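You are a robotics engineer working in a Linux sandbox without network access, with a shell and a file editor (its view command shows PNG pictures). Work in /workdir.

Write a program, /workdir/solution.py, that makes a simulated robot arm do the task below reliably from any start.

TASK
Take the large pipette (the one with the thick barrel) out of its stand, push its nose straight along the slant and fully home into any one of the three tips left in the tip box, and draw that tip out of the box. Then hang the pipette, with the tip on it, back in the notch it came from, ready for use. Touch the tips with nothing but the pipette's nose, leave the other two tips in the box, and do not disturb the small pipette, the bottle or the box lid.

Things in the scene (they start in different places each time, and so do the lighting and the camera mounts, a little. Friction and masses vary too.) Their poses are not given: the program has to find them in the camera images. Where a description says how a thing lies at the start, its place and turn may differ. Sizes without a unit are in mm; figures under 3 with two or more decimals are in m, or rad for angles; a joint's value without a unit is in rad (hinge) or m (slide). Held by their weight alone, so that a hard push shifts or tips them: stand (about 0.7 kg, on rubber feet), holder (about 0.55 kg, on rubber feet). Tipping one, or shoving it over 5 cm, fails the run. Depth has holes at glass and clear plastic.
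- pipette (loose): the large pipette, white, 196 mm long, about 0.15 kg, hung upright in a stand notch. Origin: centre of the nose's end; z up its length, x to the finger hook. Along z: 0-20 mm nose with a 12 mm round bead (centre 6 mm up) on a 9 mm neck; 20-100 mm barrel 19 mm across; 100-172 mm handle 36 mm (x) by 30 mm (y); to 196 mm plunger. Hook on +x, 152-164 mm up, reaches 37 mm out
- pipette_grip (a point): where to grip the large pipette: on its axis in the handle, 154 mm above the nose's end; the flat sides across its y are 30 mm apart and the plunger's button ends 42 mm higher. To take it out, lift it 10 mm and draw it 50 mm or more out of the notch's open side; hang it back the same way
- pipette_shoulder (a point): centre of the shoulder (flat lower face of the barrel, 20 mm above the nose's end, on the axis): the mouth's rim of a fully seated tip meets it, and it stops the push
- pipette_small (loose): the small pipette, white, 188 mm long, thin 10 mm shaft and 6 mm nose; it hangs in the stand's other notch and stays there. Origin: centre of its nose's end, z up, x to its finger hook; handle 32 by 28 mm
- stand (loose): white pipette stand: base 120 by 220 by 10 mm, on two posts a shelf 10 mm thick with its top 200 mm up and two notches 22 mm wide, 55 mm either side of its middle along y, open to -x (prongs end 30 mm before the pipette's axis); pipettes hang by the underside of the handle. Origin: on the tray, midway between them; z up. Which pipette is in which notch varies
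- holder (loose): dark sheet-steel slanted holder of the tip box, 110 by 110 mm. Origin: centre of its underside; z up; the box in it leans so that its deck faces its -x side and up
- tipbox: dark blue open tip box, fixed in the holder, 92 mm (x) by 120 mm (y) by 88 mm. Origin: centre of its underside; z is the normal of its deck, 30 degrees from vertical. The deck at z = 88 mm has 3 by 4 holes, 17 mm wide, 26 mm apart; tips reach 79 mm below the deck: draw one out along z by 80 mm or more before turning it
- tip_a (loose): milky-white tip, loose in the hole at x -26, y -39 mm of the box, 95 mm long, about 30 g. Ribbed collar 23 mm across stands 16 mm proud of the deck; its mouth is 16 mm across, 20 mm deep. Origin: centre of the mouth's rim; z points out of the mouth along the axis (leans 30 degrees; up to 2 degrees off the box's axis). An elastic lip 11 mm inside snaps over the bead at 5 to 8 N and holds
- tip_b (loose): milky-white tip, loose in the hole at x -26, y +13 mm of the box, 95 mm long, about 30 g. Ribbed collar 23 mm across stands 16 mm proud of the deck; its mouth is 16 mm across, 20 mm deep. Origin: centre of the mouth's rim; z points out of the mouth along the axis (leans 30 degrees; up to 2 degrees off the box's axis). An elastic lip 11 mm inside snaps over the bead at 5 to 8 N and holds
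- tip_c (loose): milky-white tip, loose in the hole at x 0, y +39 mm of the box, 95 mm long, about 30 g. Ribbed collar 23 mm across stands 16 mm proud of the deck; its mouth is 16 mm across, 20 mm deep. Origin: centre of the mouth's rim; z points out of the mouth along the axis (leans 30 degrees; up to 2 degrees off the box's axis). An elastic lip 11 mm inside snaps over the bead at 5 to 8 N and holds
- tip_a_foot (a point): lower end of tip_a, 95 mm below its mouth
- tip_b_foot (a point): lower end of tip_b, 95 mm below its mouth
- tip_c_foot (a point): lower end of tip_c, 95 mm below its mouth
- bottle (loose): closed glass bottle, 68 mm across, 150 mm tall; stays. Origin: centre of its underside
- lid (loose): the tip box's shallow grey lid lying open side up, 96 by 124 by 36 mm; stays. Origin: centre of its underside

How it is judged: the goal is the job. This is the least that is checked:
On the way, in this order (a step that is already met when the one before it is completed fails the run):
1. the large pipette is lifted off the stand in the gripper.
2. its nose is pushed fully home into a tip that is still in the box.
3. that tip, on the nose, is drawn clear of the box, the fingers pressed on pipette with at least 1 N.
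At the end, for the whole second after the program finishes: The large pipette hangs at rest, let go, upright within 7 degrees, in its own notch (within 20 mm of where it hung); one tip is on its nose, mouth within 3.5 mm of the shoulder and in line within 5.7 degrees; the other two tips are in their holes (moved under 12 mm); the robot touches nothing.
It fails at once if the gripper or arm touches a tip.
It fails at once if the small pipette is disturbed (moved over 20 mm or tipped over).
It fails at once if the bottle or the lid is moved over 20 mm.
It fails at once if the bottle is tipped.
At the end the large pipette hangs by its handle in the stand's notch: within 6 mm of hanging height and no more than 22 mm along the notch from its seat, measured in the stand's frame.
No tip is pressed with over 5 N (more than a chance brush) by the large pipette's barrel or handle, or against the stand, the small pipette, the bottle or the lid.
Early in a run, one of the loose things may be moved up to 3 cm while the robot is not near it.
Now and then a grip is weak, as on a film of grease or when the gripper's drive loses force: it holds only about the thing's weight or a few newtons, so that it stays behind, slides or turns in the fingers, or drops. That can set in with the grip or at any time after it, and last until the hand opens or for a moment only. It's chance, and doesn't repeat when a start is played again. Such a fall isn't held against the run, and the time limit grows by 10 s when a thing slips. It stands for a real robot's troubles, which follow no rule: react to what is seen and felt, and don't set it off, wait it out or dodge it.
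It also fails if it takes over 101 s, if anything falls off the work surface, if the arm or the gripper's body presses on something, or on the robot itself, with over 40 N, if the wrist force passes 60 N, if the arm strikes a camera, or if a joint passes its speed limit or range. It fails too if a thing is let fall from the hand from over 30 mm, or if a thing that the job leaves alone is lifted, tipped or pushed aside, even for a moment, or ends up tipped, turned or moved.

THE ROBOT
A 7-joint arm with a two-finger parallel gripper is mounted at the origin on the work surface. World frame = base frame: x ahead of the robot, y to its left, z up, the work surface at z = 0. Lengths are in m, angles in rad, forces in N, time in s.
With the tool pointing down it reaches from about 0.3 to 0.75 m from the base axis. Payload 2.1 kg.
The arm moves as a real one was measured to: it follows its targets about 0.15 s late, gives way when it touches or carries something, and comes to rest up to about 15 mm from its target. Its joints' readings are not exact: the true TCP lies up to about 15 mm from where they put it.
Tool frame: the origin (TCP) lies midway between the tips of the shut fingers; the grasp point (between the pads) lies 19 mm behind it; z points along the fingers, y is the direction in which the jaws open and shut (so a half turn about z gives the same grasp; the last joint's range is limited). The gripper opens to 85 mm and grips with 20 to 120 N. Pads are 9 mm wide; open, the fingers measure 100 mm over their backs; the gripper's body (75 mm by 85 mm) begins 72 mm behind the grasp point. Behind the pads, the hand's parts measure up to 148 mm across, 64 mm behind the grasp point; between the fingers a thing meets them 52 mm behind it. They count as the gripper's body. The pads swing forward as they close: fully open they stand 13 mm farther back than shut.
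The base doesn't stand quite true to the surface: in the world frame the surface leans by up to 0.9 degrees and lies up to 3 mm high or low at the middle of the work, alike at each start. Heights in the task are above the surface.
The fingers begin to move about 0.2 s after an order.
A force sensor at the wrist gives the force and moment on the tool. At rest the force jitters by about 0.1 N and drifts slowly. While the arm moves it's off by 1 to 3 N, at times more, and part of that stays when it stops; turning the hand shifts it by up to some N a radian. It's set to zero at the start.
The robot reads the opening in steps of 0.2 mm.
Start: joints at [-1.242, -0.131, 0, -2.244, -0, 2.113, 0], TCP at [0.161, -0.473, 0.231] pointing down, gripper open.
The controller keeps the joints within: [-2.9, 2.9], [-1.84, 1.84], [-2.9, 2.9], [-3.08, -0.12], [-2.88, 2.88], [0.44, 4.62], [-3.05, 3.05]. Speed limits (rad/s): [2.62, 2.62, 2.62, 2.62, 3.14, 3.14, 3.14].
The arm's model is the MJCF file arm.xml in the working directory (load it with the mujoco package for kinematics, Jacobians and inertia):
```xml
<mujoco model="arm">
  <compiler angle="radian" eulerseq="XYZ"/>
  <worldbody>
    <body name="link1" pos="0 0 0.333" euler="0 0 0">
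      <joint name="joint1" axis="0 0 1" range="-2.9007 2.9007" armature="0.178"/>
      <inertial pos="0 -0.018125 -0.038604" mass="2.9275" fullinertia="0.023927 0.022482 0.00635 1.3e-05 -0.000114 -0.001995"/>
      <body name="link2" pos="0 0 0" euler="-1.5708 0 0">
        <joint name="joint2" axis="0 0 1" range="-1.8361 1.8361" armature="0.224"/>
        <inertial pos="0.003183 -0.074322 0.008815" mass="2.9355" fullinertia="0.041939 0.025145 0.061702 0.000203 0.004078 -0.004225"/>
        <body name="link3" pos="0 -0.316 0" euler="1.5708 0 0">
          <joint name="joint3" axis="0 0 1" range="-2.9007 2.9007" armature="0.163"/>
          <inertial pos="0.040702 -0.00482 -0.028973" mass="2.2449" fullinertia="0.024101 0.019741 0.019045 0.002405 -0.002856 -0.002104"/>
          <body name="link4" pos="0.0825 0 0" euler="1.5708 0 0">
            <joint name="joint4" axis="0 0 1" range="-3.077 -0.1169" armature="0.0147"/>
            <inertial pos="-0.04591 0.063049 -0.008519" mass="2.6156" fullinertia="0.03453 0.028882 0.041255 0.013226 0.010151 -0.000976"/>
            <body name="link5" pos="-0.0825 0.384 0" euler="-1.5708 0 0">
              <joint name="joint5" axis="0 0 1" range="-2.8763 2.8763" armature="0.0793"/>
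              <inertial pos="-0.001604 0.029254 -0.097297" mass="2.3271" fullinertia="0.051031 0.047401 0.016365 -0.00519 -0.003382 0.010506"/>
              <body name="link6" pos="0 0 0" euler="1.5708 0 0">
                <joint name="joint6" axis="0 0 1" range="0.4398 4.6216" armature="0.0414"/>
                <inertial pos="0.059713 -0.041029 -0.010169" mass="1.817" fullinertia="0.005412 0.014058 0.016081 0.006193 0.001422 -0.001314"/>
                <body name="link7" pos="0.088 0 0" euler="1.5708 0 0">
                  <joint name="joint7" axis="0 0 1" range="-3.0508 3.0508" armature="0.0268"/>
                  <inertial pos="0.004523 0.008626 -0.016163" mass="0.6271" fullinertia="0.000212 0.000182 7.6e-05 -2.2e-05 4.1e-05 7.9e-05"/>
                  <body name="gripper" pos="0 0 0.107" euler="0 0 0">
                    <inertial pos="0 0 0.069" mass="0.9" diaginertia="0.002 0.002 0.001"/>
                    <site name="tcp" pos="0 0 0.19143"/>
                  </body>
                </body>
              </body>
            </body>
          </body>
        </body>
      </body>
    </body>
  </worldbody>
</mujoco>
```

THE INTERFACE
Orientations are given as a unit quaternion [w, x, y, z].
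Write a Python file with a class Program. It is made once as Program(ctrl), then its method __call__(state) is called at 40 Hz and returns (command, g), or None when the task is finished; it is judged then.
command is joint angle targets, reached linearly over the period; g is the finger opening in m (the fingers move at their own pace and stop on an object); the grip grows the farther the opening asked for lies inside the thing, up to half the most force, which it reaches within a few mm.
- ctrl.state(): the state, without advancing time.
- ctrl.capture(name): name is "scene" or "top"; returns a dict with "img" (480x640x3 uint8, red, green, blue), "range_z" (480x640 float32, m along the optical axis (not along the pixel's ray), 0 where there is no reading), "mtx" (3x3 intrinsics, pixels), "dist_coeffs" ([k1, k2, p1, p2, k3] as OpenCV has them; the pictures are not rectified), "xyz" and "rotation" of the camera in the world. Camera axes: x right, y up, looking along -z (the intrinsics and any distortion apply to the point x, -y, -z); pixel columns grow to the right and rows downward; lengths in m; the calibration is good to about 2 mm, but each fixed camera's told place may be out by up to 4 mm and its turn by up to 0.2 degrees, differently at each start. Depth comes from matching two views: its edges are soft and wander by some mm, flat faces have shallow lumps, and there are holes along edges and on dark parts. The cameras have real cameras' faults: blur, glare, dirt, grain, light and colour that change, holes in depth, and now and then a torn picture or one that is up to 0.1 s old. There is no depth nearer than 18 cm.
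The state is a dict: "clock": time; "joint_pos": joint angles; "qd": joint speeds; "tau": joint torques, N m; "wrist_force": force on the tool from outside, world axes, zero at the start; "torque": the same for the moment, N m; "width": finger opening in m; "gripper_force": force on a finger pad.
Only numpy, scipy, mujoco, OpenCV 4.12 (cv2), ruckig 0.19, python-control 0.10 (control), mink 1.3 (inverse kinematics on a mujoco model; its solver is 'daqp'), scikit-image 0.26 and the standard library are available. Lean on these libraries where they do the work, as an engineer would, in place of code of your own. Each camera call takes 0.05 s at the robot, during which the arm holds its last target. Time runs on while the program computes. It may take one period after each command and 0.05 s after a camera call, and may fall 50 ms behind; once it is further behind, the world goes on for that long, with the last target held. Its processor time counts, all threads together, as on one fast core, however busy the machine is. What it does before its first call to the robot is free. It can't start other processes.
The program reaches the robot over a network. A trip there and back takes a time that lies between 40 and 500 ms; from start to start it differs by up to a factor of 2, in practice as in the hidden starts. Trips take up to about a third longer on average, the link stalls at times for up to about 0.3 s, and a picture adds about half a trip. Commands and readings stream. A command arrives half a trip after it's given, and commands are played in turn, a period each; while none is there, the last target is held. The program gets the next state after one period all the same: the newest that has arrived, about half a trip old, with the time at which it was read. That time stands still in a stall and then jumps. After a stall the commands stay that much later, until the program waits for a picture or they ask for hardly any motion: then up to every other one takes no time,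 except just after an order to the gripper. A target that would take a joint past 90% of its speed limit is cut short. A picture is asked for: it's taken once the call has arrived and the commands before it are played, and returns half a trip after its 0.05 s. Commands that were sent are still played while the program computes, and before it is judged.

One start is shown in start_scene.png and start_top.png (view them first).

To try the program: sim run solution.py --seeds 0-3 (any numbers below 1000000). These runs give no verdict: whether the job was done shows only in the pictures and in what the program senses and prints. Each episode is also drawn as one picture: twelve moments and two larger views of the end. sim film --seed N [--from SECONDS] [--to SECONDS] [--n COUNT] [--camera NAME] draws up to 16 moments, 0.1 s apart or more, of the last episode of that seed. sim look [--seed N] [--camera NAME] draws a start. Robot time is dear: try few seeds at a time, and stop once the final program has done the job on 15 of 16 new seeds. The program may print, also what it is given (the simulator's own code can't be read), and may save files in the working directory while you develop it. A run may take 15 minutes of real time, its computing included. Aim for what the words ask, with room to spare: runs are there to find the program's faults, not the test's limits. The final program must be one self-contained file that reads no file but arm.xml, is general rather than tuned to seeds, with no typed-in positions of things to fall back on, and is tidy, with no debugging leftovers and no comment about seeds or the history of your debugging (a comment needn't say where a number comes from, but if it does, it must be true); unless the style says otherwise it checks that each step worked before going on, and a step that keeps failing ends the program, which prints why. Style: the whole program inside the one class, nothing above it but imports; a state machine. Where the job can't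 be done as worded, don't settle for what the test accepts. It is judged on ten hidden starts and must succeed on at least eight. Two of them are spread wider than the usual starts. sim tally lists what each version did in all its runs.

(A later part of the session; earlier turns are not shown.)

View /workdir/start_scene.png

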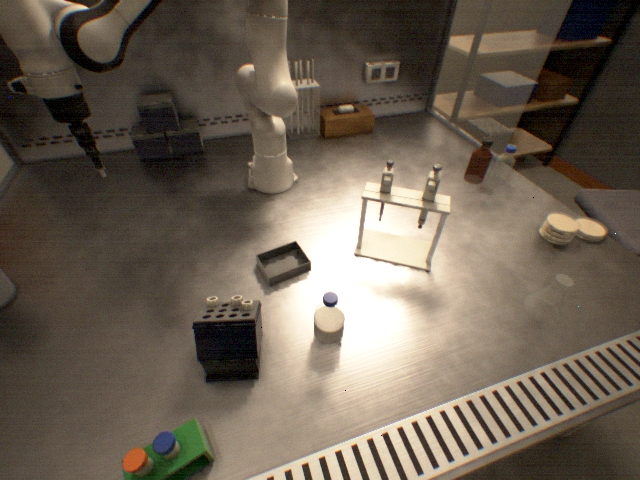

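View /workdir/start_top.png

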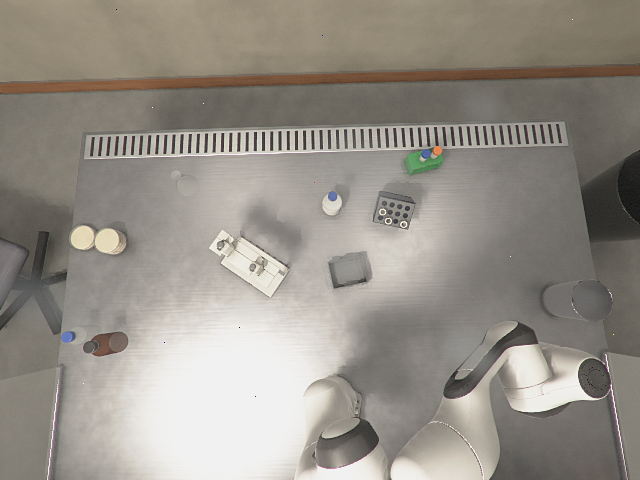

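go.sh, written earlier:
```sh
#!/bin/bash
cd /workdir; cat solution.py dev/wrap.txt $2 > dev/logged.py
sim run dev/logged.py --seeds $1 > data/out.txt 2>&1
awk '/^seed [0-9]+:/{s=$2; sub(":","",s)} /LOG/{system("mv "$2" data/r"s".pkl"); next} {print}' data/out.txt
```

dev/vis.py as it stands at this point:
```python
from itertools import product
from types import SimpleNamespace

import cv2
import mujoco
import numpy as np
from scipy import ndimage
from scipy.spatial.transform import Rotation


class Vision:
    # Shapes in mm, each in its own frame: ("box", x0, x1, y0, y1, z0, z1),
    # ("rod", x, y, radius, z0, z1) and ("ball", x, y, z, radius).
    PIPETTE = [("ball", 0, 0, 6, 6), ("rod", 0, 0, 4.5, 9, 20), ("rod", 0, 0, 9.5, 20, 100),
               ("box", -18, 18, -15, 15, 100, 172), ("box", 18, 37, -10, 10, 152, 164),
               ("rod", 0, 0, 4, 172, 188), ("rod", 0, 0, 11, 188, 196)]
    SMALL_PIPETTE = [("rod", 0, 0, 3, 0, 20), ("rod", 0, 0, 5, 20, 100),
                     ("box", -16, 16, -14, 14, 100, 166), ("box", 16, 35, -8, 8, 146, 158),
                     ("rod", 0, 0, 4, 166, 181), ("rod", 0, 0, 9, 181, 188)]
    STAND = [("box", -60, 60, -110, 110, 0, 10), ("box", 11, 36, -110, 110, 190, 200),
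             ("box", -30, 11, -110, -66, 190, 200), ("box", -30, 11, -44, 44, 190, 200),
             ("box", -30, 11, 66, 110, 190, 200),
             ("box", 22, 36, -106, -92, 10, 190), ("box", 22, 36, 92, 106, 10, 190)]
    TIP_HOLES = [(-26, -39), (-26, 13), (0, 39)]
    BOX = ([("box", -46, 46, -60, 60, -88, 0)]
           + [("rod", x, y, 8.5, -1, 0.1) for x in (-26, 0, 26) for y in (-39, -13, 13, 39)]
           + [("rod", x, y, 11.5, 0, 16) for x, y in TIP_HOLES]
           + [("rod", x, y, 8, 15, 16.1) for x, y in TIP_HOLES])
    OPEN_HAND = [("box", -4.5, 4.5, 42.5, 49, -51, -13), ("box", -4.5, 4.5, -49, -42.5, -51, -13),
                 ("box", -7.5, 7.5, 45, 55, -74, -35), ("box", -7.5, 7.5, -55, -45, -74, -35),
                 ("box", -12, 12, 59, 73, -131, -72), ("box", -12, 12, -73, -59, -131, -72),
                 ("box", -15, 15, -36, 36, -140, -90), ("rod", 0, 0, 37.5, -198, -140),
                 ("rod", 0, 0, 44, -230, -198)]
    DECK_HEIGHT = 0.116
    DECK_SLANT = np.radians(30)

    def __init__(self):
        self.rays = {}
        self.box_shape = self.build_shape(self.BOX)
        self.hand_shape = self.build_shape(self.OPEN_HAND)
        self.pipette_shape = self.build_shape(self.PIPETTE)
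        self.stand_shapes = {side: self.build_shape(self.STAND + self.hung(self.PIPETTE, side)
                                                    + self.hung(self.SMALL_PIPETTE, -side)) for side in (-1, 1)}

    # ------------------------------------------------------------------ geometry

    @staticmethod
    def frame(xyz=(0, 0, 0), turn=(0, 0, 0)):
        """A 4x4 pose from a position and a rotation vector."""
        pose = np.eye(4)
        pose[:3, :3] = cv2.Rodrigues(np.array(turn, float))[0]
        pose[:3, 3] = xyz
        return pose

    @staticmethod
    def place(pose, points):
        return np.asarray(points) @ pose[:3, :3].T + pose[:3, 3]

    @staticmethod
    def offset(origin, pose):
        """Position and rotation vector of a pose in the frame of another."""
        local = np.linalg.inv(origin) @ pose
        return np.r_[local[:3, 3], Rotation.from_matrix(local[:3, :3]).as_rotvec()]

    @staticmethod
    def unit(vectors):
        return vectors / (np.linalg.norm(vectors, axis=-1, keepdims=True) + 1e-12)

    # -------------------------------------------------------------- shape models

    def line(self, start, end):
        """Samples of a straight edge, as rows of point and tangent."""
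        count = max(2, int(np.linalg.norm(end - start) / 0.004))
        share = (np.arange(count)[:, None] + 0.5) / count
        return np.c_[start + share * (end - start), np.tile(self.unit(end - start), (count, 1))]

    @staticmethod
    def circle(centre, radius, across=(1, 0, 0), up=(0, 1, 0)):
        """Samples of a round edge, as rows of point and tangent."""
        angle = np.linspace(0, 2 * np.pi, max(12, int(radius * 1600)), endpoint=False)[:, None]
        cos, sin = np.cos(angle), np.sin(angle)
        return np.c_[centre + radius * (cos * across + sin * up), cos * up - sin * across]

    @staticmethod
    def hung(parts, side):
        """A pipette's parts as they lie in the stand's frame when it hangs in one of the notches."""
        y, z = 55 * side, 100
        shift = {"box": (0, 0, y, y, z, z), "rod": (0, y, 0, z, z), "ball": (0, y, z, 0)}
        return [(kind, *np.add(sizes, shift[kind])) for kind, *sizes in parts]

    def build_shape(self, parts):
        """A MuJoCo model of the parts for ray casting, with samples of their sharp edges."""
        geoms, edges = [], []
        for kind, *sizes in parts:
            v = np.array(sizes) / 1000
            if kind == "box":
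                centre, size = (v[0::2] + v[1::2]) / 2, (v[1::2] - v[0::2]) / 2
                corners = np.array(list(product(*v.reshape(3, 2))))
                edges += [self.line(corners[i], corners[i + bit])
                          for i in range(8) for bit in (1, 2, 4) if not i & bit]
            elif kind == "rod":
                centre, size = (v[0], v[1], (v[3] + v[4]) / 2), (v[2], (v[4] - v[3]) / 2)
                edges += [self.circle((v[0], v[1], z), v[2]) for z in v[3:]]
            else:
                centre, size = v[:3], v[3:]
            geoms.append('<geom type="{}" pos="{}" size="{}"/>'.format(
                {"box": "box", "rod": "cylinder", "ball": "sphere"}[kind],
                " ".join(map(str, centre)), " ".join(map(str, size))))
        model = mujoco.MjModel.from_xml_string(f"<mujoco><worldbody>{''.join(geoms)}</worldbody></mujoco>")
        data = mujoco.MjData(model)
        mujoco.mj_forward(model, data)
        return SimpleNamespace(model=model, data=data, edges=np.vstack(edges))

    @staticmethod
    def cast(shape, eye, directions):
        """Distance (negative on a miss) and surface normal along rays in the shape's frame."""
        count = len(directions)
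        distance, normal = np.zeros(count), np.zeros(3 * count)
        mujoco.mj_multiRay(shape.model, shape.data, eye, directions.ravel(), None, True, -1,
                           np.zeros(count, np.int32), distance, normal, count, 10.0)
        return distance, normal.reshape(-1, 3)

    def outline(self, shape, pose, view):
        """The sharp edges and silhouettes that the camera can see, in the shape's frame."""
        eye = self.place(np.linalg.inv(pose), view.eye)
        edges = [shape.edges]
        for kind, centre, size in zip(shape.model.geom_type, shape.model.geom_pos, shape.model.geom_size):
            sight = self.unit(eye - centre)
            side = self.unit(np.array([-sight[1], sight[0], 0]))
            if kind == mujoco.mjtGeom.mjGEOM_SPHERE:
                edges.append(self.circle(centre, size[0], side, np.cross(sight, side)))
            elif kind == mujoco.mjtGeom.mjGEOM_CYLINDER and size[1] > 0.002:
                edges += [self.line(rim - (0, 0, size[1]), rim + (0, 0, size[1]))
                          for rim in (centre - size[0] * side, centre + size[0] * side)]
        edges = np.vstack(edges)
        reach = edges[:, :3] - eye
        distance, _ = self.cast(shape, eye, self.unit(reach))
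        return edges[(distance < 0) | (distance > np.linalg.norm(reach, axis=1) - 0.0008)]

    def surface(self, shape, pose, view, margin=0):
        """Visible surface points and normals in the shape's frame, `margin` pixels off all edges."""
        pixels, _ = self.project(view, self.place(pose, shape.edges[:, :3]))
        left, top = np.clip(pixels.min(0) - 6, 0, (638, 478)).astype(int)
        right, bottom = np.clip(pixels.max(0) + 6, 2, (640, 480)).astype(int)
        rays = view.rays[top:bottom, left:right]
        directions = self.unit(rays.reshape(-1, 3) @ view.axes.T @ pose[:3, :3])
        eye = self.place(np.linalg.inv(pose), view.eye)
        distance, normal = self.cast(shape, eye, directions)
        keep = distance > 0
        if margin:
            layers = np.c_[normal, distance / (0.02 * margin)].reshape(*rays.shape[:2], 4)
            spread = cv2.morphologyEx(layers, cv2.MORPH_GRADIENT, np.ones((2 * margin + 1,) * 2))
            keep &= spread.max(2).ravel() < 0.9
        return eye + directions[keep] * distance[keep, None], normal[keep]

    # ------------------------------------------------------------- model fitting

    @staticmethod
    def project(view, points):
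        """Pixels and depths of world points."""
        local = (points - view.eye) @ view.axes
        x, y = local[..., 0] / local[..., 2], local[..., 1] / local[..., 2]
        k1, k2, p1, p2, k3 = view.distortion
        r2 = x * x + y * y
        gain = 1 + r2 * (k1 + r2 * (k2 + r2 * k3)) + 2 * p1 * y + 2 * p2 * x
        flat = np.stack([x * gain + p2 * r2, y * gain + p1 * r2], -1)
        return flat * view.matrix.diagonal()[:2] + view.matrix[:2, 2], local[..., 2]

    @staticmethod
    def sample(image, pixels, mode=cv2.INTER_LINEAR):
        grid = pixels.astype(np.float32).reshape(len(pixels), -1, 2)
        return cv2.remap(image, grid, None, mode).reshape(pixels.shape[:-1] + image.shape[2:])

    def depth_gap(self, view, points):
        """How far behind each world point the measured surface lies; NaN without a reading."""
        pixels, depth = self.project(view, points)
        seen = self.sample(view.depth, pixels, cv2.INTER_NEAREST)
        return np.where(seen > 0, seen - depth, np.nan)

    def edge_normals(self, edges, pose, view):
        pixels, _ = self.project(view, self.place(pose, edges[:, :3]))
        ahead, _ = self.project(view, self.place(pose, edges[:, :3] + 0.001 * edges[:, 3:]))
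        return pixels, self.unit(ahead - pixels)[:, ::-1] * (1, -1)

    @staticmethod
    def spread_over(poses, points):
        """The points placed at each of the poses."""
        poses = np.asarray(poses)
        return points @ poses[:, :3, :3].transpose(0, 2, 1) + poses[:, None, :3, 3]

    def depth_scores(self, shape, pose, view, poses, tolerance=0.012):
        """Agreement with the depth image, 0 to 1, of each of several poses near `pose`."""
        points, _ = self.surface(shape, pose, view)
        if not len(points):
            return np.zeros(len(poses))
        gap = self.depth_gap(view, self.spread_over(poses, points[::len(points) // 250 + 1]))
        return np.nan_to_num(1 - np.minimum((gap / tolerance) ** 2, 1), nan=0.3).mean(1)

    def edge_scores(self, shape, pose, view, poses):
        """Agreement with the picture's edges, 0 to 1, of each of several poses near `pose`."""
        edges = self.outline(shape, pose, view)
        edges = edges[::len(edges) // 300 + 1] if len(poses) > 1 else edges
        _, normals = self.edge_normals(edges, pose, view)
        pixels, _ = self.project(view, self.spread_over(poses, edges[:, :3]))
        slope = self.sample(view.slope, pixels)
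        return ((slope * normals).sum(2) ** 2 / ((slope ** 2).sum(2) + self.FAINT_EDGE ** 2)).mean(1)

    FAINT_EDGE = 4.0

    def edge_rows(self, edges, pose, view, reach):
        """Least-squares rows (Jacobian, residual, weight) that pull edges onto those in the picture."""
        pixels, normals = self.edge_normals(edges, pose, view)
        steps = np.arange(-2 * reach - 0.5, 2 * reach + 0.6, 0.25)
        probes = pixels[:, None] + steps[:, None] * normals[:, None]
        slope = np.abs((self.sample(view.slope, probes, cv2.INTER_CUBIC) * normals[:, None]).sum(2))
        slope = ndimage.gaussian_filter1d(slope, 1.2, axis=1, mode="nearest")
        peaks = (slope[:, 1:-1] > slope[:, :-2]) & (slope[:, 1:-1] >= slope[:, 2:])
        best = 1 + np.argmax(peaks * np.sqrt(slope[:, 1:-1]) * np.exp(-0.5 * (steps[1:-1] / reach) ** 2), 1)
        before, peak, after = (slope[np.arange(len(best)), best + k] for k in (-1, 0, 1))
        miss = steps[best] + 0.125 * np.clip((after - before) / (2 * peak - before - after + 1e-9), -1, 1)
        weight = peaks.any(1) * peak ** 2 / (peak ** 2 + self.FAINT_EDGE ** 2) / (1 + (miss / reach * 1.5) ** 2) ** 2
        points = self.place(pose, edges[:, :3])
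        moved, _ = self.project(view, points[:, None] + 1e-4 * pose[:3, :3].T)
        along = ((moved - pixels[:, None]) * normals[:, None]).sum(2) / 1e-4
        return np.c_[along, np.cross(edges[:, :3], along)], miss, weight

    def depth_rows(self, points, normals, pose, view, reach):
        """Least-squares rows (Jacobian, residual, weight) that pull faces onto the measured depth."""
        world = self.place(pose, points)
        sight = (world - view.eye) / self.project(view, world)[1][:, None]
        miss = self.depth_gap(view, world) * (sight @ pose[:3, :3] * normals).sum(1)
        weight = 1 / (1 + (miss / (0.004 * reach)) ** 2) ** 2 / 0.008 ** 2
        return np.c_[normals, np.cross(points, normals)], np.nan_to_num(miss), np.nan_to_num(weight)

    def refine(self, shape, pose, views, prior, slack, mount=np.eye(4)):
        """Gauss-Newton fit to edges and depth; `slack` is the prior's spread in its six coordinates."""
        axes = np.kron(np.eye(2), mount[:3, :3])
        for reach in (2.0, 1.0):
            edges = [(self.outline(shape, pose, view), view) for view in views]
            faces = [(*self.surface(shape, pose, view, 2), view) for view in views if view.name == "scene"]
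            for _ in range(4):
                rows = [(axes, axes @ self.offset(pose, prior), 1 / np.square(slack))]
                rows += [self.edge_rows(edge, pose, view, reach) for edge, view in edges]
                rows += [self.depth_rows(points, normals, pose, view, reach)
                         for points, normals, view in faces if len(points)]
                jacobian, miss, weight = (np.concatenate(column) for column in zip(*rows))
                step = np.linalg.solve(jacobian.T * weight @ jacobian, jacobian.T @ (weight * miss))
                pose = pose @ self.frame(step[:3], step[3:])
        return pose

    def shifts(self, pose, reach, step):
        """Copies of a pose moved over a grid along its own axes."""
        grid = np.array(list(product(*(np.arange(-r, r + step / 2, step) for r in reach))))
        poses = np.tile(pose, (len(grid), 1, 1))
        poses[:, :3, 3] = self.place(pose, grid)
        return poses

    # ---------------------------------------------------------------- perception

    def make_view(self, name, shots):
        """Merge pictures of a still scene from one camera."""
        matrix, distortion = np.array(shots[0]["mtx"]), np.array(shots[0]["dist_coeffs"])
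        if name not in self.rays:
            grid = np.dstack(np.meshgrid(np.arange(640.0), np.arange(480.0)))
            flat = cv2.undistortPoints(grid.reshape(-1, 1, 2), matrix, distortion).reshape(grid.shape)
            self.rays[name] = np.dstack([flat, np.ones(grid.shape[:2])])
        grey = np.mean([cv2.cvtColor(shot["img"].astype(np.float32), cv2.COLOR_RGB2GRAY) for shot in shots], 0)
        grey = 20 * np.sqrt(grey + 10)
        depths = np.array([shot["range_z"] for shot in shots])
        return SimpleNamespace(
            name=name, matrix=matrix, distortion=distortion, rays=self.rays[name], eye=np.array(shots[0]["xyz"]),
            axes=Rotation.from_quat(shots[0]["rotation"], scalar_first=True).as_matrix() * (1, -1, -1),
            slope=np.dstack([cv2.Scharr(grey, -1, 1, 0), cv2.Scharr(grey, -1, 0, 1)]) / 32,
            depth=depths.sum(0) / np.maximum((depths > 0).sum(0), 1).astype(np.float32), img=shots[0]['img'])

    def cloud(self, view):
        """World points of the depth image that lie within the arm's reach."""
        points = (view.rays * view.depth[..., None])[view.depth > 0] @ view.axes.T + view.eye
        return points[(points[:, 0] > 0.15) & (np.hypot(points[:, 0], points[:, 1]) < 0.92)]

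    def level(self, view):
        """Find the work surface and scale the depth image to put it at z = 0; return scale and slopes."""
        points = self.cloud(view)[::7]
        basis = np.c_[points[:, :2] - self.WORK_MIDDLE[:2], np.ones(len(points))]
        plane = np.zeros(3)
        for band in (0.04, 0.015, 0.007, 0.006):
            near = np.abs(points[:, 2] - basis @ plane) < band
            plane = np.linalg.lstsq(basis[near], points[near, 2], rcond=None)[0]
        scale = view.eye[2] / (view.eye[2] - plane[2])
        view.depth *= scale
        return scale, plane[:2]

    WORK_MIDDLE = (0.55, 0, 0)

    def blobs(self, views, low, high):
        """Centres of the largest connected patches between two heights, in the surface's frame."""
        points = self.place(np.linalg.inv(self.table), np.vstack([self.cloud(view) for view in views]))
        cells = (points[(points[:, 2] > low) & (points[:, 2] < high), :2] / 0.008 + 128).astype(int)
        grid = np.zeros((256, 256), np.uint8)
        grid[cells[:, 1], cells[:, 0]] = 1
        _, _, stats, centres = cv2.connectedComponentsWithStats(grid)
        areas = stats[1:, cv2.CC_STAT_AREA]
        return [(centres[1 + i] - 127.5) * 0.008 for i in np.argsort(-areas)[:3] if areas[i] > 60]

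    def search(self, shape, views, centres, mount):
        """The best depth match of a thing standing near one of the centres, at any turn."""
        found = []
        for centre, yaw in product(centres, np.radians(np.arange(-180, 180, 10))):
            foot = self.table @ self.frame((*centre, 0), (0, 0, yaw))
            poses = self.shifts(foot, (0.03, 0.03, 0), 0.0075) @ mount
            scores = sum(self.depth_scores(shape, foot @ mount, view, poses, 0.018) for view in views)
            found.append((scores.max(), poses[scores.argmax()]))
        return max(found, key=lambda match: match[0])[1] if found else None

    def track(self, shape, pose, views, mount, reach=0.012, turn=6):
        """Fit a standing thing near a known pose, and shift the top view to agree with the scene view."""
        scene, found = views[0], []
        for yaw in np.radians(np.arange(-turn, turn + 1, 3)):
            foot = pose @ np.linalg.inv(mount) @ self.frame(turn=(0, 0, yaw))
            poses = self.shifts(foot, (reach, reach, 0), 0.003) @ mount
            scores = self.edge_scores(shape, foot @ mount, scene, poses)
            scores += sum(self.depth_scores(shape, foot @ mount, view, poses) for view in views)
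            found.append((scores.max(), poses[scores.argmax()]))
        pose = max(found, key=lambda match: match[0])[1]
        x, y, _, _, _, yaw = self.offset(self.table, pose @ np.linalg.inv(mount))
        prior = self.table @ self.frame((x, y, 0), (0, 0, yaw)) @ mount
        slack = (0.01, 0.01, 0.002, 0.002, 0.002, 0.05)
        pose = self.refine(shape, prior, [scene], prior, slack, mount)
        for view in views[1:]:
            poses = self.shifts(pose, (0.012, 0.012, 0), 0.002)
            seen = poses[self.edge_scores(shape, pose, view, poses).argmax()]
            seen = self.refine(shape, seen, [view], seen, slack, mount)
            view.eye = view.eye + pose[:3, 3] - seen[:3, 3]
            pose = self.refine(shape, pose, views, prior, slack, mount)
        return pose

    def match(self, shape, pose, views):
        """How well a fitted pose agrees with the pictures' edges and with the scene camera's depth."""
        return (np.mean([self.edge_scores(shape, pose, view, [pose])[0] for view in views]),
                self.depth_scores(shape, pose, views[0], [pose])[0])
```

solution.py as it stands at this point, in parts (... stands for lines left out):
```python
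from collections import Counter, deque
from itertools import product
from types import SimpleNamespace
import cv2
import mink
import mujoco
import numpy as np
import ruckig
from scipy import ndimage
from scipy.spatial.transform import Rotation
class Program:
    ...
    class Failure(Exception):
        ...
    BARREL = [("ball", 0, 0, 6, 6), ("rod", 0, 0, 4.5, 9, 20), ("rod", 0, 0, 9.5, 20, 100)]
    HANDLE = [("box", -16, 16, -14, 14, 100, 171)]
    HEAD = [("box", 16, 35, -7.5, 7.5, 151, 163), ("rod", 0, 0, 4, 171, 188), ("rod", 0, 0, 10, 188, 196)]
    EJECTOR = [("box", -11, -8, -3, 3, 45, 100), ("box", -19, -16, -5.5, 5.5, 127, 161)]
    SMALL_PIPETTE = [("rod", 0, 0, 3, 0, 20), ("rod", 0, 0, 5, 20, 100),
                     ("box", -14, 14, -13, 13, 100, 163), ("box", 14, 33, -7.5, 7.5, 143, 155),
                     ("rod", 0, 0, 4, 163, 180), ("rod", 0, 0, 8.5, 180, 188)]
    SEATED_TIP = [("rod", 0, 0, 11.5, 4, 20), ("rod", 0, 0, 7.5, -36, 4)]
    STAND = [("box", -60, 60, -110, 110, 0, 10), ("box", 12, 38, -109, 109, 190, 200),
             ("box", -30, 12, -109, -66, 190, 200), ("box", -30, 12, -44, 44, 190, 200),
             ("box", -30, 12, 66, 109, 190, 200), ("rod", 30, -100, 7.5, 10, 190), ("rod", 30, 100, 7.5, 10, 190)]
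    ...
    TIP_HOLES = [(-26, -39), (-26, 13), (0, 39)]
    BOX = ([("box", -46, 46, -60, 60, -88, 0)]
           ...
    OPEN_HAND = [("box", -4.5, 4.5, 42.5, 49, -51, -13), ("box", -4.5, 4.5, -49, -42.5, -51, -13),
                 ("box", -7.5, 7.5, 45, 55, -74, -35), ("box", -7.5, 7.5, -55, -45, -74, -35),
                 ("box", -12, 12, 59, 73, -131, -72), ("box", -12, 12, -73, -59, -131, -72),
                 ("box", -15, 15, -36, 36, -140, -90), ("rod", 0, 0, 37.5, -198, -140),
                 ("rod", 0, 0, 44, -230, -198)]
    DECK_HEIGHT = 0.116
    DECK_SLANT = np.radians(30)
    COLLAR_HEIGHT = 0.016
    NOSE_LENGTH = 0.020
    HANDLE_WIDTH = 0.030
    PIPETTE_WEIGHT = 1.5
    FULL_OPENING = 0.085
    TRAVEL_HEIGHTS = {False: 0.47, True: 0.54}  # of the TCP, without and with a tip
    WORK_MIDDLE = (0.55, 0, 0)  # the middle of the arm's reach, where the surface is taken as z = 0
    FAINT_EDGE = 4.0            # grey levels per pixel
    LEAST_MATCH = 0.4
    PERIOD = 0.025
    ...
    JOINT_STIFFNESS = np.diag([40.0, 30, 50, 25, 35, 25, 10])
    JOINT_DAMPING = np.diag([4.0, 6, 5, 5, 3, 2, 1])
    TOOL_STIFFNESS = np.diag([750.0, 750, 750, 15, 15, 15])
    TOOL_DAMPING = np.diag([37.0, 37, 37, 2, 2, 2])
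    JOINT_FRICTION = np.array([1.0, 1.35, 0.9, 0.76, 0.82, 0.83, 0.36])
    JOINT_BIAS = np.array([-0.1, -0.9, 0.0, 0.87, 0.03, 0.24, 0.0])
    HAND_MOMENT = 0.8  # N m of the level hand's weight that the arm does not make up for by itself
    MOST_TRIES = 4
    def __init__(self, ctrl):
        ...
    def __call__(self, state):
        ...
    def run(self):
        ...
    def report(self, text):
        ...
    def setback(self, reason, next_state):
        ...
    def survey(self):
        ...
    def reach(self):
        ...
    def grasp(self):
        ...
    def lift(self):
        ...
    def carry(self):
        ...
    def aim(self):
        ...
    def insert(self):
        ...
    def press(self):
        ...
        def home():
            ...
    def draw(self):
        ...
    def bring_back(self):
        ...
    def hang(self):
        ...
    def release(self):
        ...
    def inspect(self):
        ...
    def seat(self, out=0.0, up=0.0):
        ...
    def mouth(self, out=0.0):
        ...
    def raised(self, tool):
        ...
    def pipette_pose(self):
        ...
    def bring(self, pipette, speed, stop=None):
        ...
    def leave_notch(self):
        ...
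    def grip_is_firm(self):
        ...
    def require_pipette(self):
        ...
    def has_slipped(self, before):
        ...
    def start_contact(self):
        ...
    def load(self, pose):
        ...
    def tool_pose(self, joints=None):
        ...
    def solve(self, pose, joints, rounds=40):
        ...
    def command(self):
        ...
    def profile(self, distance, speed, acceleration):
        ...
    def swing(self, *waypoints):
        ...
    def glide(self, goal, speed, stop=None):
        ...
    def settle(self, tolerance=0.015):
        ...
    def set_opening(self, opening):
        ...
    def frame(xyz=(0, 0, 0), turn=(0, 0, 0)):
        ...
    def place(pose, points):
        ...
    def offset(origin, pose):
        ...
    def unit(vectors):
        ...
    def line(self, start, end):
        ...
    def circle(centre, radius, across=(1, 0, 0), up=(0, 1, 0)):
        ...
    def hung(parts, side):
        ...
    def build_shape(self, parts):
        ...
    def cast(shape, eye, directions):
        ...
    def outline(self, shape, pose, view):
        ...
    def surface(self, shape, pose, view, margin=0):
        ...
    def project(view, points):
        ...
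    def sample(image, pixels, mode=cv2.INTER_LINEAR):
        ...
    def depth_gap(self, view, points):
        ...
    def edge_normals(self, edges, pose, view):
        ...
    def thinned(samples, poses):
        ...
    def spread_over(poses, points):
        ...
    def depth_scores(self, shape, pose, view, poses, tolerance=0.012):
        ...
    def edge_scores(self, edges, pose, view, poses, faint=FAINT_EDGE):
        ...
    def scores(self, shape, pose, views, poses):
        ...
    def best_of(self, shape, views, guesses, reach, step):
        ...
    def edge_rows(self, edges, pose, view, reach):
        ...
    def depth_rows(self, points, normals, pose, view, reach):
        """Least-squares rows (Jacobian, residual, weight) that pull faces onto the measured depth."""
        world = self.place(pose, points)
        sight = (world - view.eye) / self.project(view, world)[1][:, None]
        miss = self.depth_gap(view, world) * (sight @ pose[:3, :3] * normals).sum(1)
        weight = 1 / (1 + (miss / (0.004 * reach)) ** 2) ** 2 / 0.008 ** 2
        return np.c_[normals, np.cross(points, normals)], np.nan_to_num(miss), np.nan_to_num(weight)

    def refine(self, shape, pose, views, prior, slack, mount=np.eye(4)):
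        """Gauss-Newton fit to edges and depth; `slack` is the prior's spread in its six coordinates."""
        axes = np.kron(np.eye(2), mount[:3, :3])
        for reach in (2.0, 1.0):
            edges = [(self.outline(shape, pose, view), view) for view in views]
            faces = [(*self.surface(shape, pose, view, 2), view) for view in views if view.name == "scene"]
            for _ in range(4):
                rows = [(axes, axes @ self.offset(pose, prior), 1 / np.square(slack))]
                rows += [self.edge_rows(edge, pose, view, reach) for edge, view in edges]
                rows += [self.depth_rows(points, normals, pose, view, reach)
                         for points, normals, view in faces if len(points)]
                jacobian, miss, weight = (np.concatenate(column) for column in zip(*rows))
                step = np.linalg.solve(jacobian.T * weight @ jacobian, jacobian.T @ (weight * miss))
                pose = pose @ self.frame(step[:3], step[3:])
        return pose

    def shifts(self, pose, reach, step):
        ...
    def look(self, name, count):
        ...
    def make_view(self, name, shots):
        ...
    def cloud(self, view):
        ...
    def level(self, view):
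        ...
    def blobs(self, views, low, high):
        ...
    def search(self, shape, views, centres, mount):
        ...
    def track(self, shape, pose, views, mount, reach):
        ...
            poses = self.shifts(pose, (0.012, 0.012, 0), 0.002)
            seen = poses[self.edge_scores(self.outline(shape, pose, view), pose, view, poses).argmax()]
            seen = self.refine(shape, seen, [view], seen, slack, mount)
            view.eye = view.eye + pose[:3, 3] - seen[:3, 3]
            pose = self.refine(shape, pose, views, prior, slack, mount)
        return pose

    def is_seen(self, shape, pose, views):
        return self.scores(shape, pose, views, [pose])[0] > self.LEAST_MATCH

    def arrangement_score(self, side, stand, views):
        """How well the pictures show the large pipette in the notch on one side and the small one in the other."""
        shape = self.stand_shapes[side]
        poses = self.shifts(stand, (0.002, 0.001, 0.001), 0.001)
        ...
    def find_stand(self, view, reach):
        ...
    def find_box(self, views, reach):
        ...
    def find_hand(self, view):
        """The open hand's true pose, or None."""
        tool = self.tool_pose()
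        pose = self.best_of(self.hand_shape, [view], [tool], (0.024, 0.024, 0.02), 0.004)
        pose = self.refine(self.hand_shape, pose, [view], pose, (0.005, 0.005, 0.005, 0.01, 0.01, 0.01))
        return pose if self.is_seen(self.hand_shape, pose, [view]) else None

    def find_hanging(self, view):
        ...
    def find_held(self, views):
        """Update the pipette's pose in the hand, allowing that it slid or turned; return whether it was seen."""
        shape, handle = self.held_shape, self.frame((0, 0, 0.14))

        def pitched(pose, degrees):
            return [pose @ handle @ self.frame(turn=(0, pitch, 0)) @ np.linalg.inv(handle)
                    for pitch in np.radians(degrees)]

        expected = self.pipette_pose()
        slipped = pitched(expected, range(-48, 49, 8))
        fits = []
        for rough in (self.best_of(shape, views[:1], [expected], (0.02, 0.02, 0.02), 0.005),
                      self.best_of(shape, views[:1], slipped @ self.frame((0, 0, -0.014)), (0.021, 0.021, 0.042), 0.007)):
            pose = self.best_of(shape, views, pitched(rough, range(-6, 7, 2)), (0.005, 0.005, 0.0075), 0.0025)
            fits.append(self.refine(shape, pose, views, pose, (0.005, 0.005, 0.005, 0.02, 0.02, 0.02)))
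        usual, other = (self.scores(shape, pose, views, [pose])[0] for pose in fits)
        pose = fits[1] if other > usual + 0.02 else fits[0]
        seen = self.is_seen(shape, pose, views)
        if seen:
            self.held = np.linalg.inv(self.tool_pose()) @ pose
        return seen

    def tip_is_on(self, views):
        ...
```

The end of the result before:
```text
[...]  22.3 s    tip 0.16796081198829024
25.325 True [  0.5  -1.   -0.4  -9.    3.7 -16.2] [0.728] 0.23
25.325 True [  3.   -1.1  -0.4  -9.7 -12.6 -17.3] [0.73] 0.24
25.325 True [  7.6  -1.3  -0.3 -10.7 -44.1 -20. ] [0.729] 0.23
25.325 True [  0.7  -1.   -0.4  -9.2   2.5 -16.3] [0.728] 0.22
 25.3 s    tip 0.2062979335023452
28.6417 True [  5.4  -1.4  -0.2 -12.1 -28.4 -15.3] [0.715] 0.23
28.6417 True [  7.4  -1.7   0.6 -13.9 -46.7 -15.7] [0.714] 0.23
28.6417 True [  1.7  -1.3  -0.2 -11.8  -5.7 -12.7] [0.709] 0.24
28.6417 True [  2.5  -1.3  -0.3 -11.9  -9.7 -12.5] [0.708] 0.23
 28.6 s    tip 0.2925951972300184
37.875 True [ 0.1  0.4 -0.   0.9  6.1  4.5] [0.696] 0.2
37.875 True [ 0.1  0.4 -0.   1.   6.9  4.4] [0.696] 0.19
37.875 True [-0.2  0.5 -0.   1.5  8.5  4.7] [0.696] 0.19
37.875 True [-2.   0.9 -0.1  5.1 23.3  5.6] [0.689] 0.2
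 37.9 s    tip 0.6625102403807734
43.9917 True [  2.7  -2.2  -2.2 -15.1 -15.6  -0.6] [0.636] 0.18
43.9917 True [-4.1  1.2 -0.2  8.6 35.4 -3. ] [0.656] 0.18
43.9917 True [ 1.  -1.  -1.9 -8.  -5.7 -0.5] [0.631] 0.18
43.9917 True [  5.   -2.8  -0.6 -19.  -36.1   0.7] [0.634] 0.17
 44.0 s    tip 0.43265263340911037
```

```bash
cd /workdir/dev; cat > ed.py <<'E'
s=open('../solution.py').read()
def rep(a,b):
    global s
    assert s.count(a)>=1,a
    s=s.replace(a,b)
def between(a,b,new):
    global s
    i=s.index(a); j=s.index(b,i) if b else len(s); s=s[:i]+new+s[j:]
def save(): open('../solution.py','w').write(s)
E
python - <<'E'
from ed import *
between("    def refine(","        for reach in (2.0",'''    def refine(self, shape, pose, views, prior, slack, mount):
        """Gauss-Newton fit to edges and depth; `slack` is the prior's spread in the frame the shape is mounted on."""
        lever, foot = mink.SE3.from_matrix(mount).adjoint(), np.linalg.inv(mount)
''')
rep("(axes, axes @ self.offset(pose, prior),","(lever, self.offset(pose @ foot, prior @ foot),")
rep("(0.005, 0.005, 0.005, 0.01, 0.01, 0.01))","(0.01,) * 6, np.eye(4))")
between("        shape, handle = self.held_shape","        seen = self.is_seen(shape, pose, views)\n        if seen:\n            self.held",'''        shape, mount = self.held_shape, self.frame((0, 0, -0.14))

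        def pitched(pose, degrees):
            return [pose @ self.frame((0, 0, 0.14), (0, pitch, 0)) @ mount for pitch in np.radians(degrees)]

        pose = self.best_of(shape, views, [self.pipette_pose()], (0.024, 0.024, 0.021), 0.003)
        pose = self.refine(shape, pose, views, pose, (0.01, 0.01, 0.01, 0.02, 0.02, 0.02), mount)

        guesses = pitched(self.pipette_pose() @ self.frame((0, 0, -0.014)), range(-48, 49, 8))
        slipped = self.best_of(shape, views[:1], guesses, (0.021, 0.021, 0.042), 0.007)
        for degrees, reach in ((3, 0.008), (1.5, 0.004)):
            guesses = pitched(slipped, degrees * np.arange(-3, 4))
            slipped = self.best_of(shape, views, guesses, (reach,) * 3, reach / 3)
            slipped = self.refine(shape, slipped, views, slipped, (0.01, 0.01, 0.01, 0.02, 0.1, 0.02), mount)
        if self.match(shape, slipped, views) > self.match(shape, pose, views) + 0.03:
            pose = slipped
''')
rep('''    def is_seen(self, shape, pose, views):
        return self.scores(shape, pose, views, [pose])[0] > self.LEAST_MATCH''','''    def match(self, shape, pose, views):
        return self.scores(shape, pose, views, [pose])[0]

    def is_seen(self, shape, pose, views):
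        return self.match(shape, pose, views) > self.LEAST_MATCH''')
save()
E
./go.sh 0-3; python rv.py 1
```

View /workdir/pics/a.png

View /workdir/pics/b.png

```text
seed 0: ran (49.73 s, 3.46 s of it while the program computed)
  peaks (forces smoothed over 0.04 s; joint_speed as a share of its limit): {'wrist_N': 5.87, 'joint_speed': 0.59}
  printed:
      0.0 s  survey
      1.1 s  reach
      6.1 s  grasp
     11.5 s  lift
     12.8 s  carry
     17.0 s  aim
     22.4 s  insert
     27.7 s  press
     30.5 s  draw
     34.0 s    tip 0.6082169349617028
     34.0 s  bring back
     37.4 s  hang
     45.2 s  release
     47.4 s  inspect
     48.2 s  done: the pipette hangs in its notch with a tip on
seed 1: ran (79.41 s, 4.73 s of it while the program computed)
  peaks (forces smoothed over 0.04 s; joint_speed as a share of its limit): {'wrist_N': 55.07, 'joint_speed': 0.86}
  printed:
      0.0 s  survey
      1.3 s  reach
      6.6 s  grasp
     12.7 s  lift
     14.0 s  carry
     18.5 s  aim
     24.0 s  insert
     29.3 s  press
     31.6 s  draw
     35.0 s    tip 0.6654715133658389
     35.0 s  bring back
     39.0 s  hang
     49.7 s    the barrel caught on the way into the notch
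     49.7 s  hang
     60.1 s    the barrel caught on the way into the notch
     60.1 s  hang
     62.4 s    the pipette has moved in the fingers
     74.7 s  release
     76.8 s  inspect
     77.8 s  done: the pipette hangs in its notch with a tip on
seed 2: ran (50.84 s, 3.68 s of it while the program computed)
  peaks (forces smoothed over 0.04 s; joint_speed as a share of its limit): {'wrist_N': 4.18, 'joint_speed': 0.58}
  printed:
      0.0 s  survey
      1.2 s  reach
      6.2 s  grasp
     12.4 s  lift
     13.8 s  carry
     18.0 s  aim
     23.5 s  insert
     28.2 s  press
     30.7 s  draw
     34.1 s    tip 0.567941397823222
     34.1 s  bring back
     37.7 s  hang
     46.2 s  release
     48.4 s  inspect
     49.3 s  done: the pipette hangs in its notch with a tip on
seed 3: ran (51.58 s, 3.73 s of it while the program computed)
  peaks (forces smoothed over 0.04 s; joint_speed as a share of its limit): {'wrist_N': 4.82, 'joint_speed': 0.64}
  printed:
      0.0 s  survey
      1.4 s  reach
      6.3 s  grasp
     12.6 s  lift
     14.0 s  carry
     18.7 s  aim
     24.4 s  insert
     28.6 s  press
     31.1 s  draw
     34.8 s    tip 0.653938611650617
     34.8 s  bring back
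     38.8 s  hang
     46.9 s  release
     49.0 s  inspect
     50.1 s  done: the pipette hangs in its notch with a tip on
seed 0 drawn, picture: /workdir/pics/film_18_0.png
seed 1 drawn, picture: /workdir/pics/film_18_1.png
seed 2 drawn, picture: /workdir/pics/film_18_2.png
seed 3 drawn, picture: /workdir/pics/film_18_3.png
4 run
7.9 ('hand_shape', None) [  0.7 -12.1   1.   37.    0.3 -14.3] [0.54] 
7.9 ('stand_shapes', -1) [ 0.2 -0.2 -0.  -0.5 -0.5  0.1] [0.71] 
7.9 ('pipette_shape', None) [ 1.1 -0.2 -0.  -0.5 -0.5  0.1] [0.66] 
20.8 ('box_shape', None) [ 0.1 -0.1 -0.4  0.8  0.6  0.1] [0.8] 
20.8 ('held_shape', None) [ 10.7  -4.7  -0.1   1.1 -25.9  -2. ] [0.69] [ 10.7  -4.7  -0.1   1.1 -25.9  -2. ]
24.0 ('box_shape', None) [-0.1 -0.   0.1  0.2  0.2  0.9] [0.81] 
24.0 ('held_shape', None) [ 10.9  -4.5  -0.1  -1.8 -27.4   5. ] [0.66] [ 0.2  0.2  0.  -2.7 -1.6  7. ]
35.0 ('box_shape', None) [-0.1  0.   0.1  1.3  0.   2.3] [0.79] 
35.0 ('held_shape', None) [ 11.1  -5.1  -1.1  -3.2 -28.6   9.6] [0.67] [ 0.2 -0.6 -1.1 -1.3 -1.1  4.7]
41.5 ('held_shape', None) [ 0.4 14.7  1.8 62.8  3.3  8.1] [0.62] [ 1.2 -1.3  3.5 27.8  2.4 -6. ]
52.0 ('held_shape', None) [-3.9 14.9  1.2 67.5 27.3  8.1] [0.6] [-3.1 -1.1  2.8 32.7 26.3 -6.5]
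62.4 ('held_shape', None) [-26.   16.1   7.2  87.4 174.2 -17.4] [0.62] [-25.2   0.6   8.8  53.7 172.6 -34.4]
65.0 ('held_shape', None) [-25.7  15.3   6.   64.  160.1  -2.2] [0.61] [  0.5  -0.2  -1.1  31.7 -13.6 -16.3]
77.8 ('stand_shapes', -1) [ 8.1  4.3  0.   0.1  1.2 19.6] [0.69] 
77.8 ('pipette_shape', None) [ 9.4  4.3  0.   0.1  1.2 19.6] [0.66]
```

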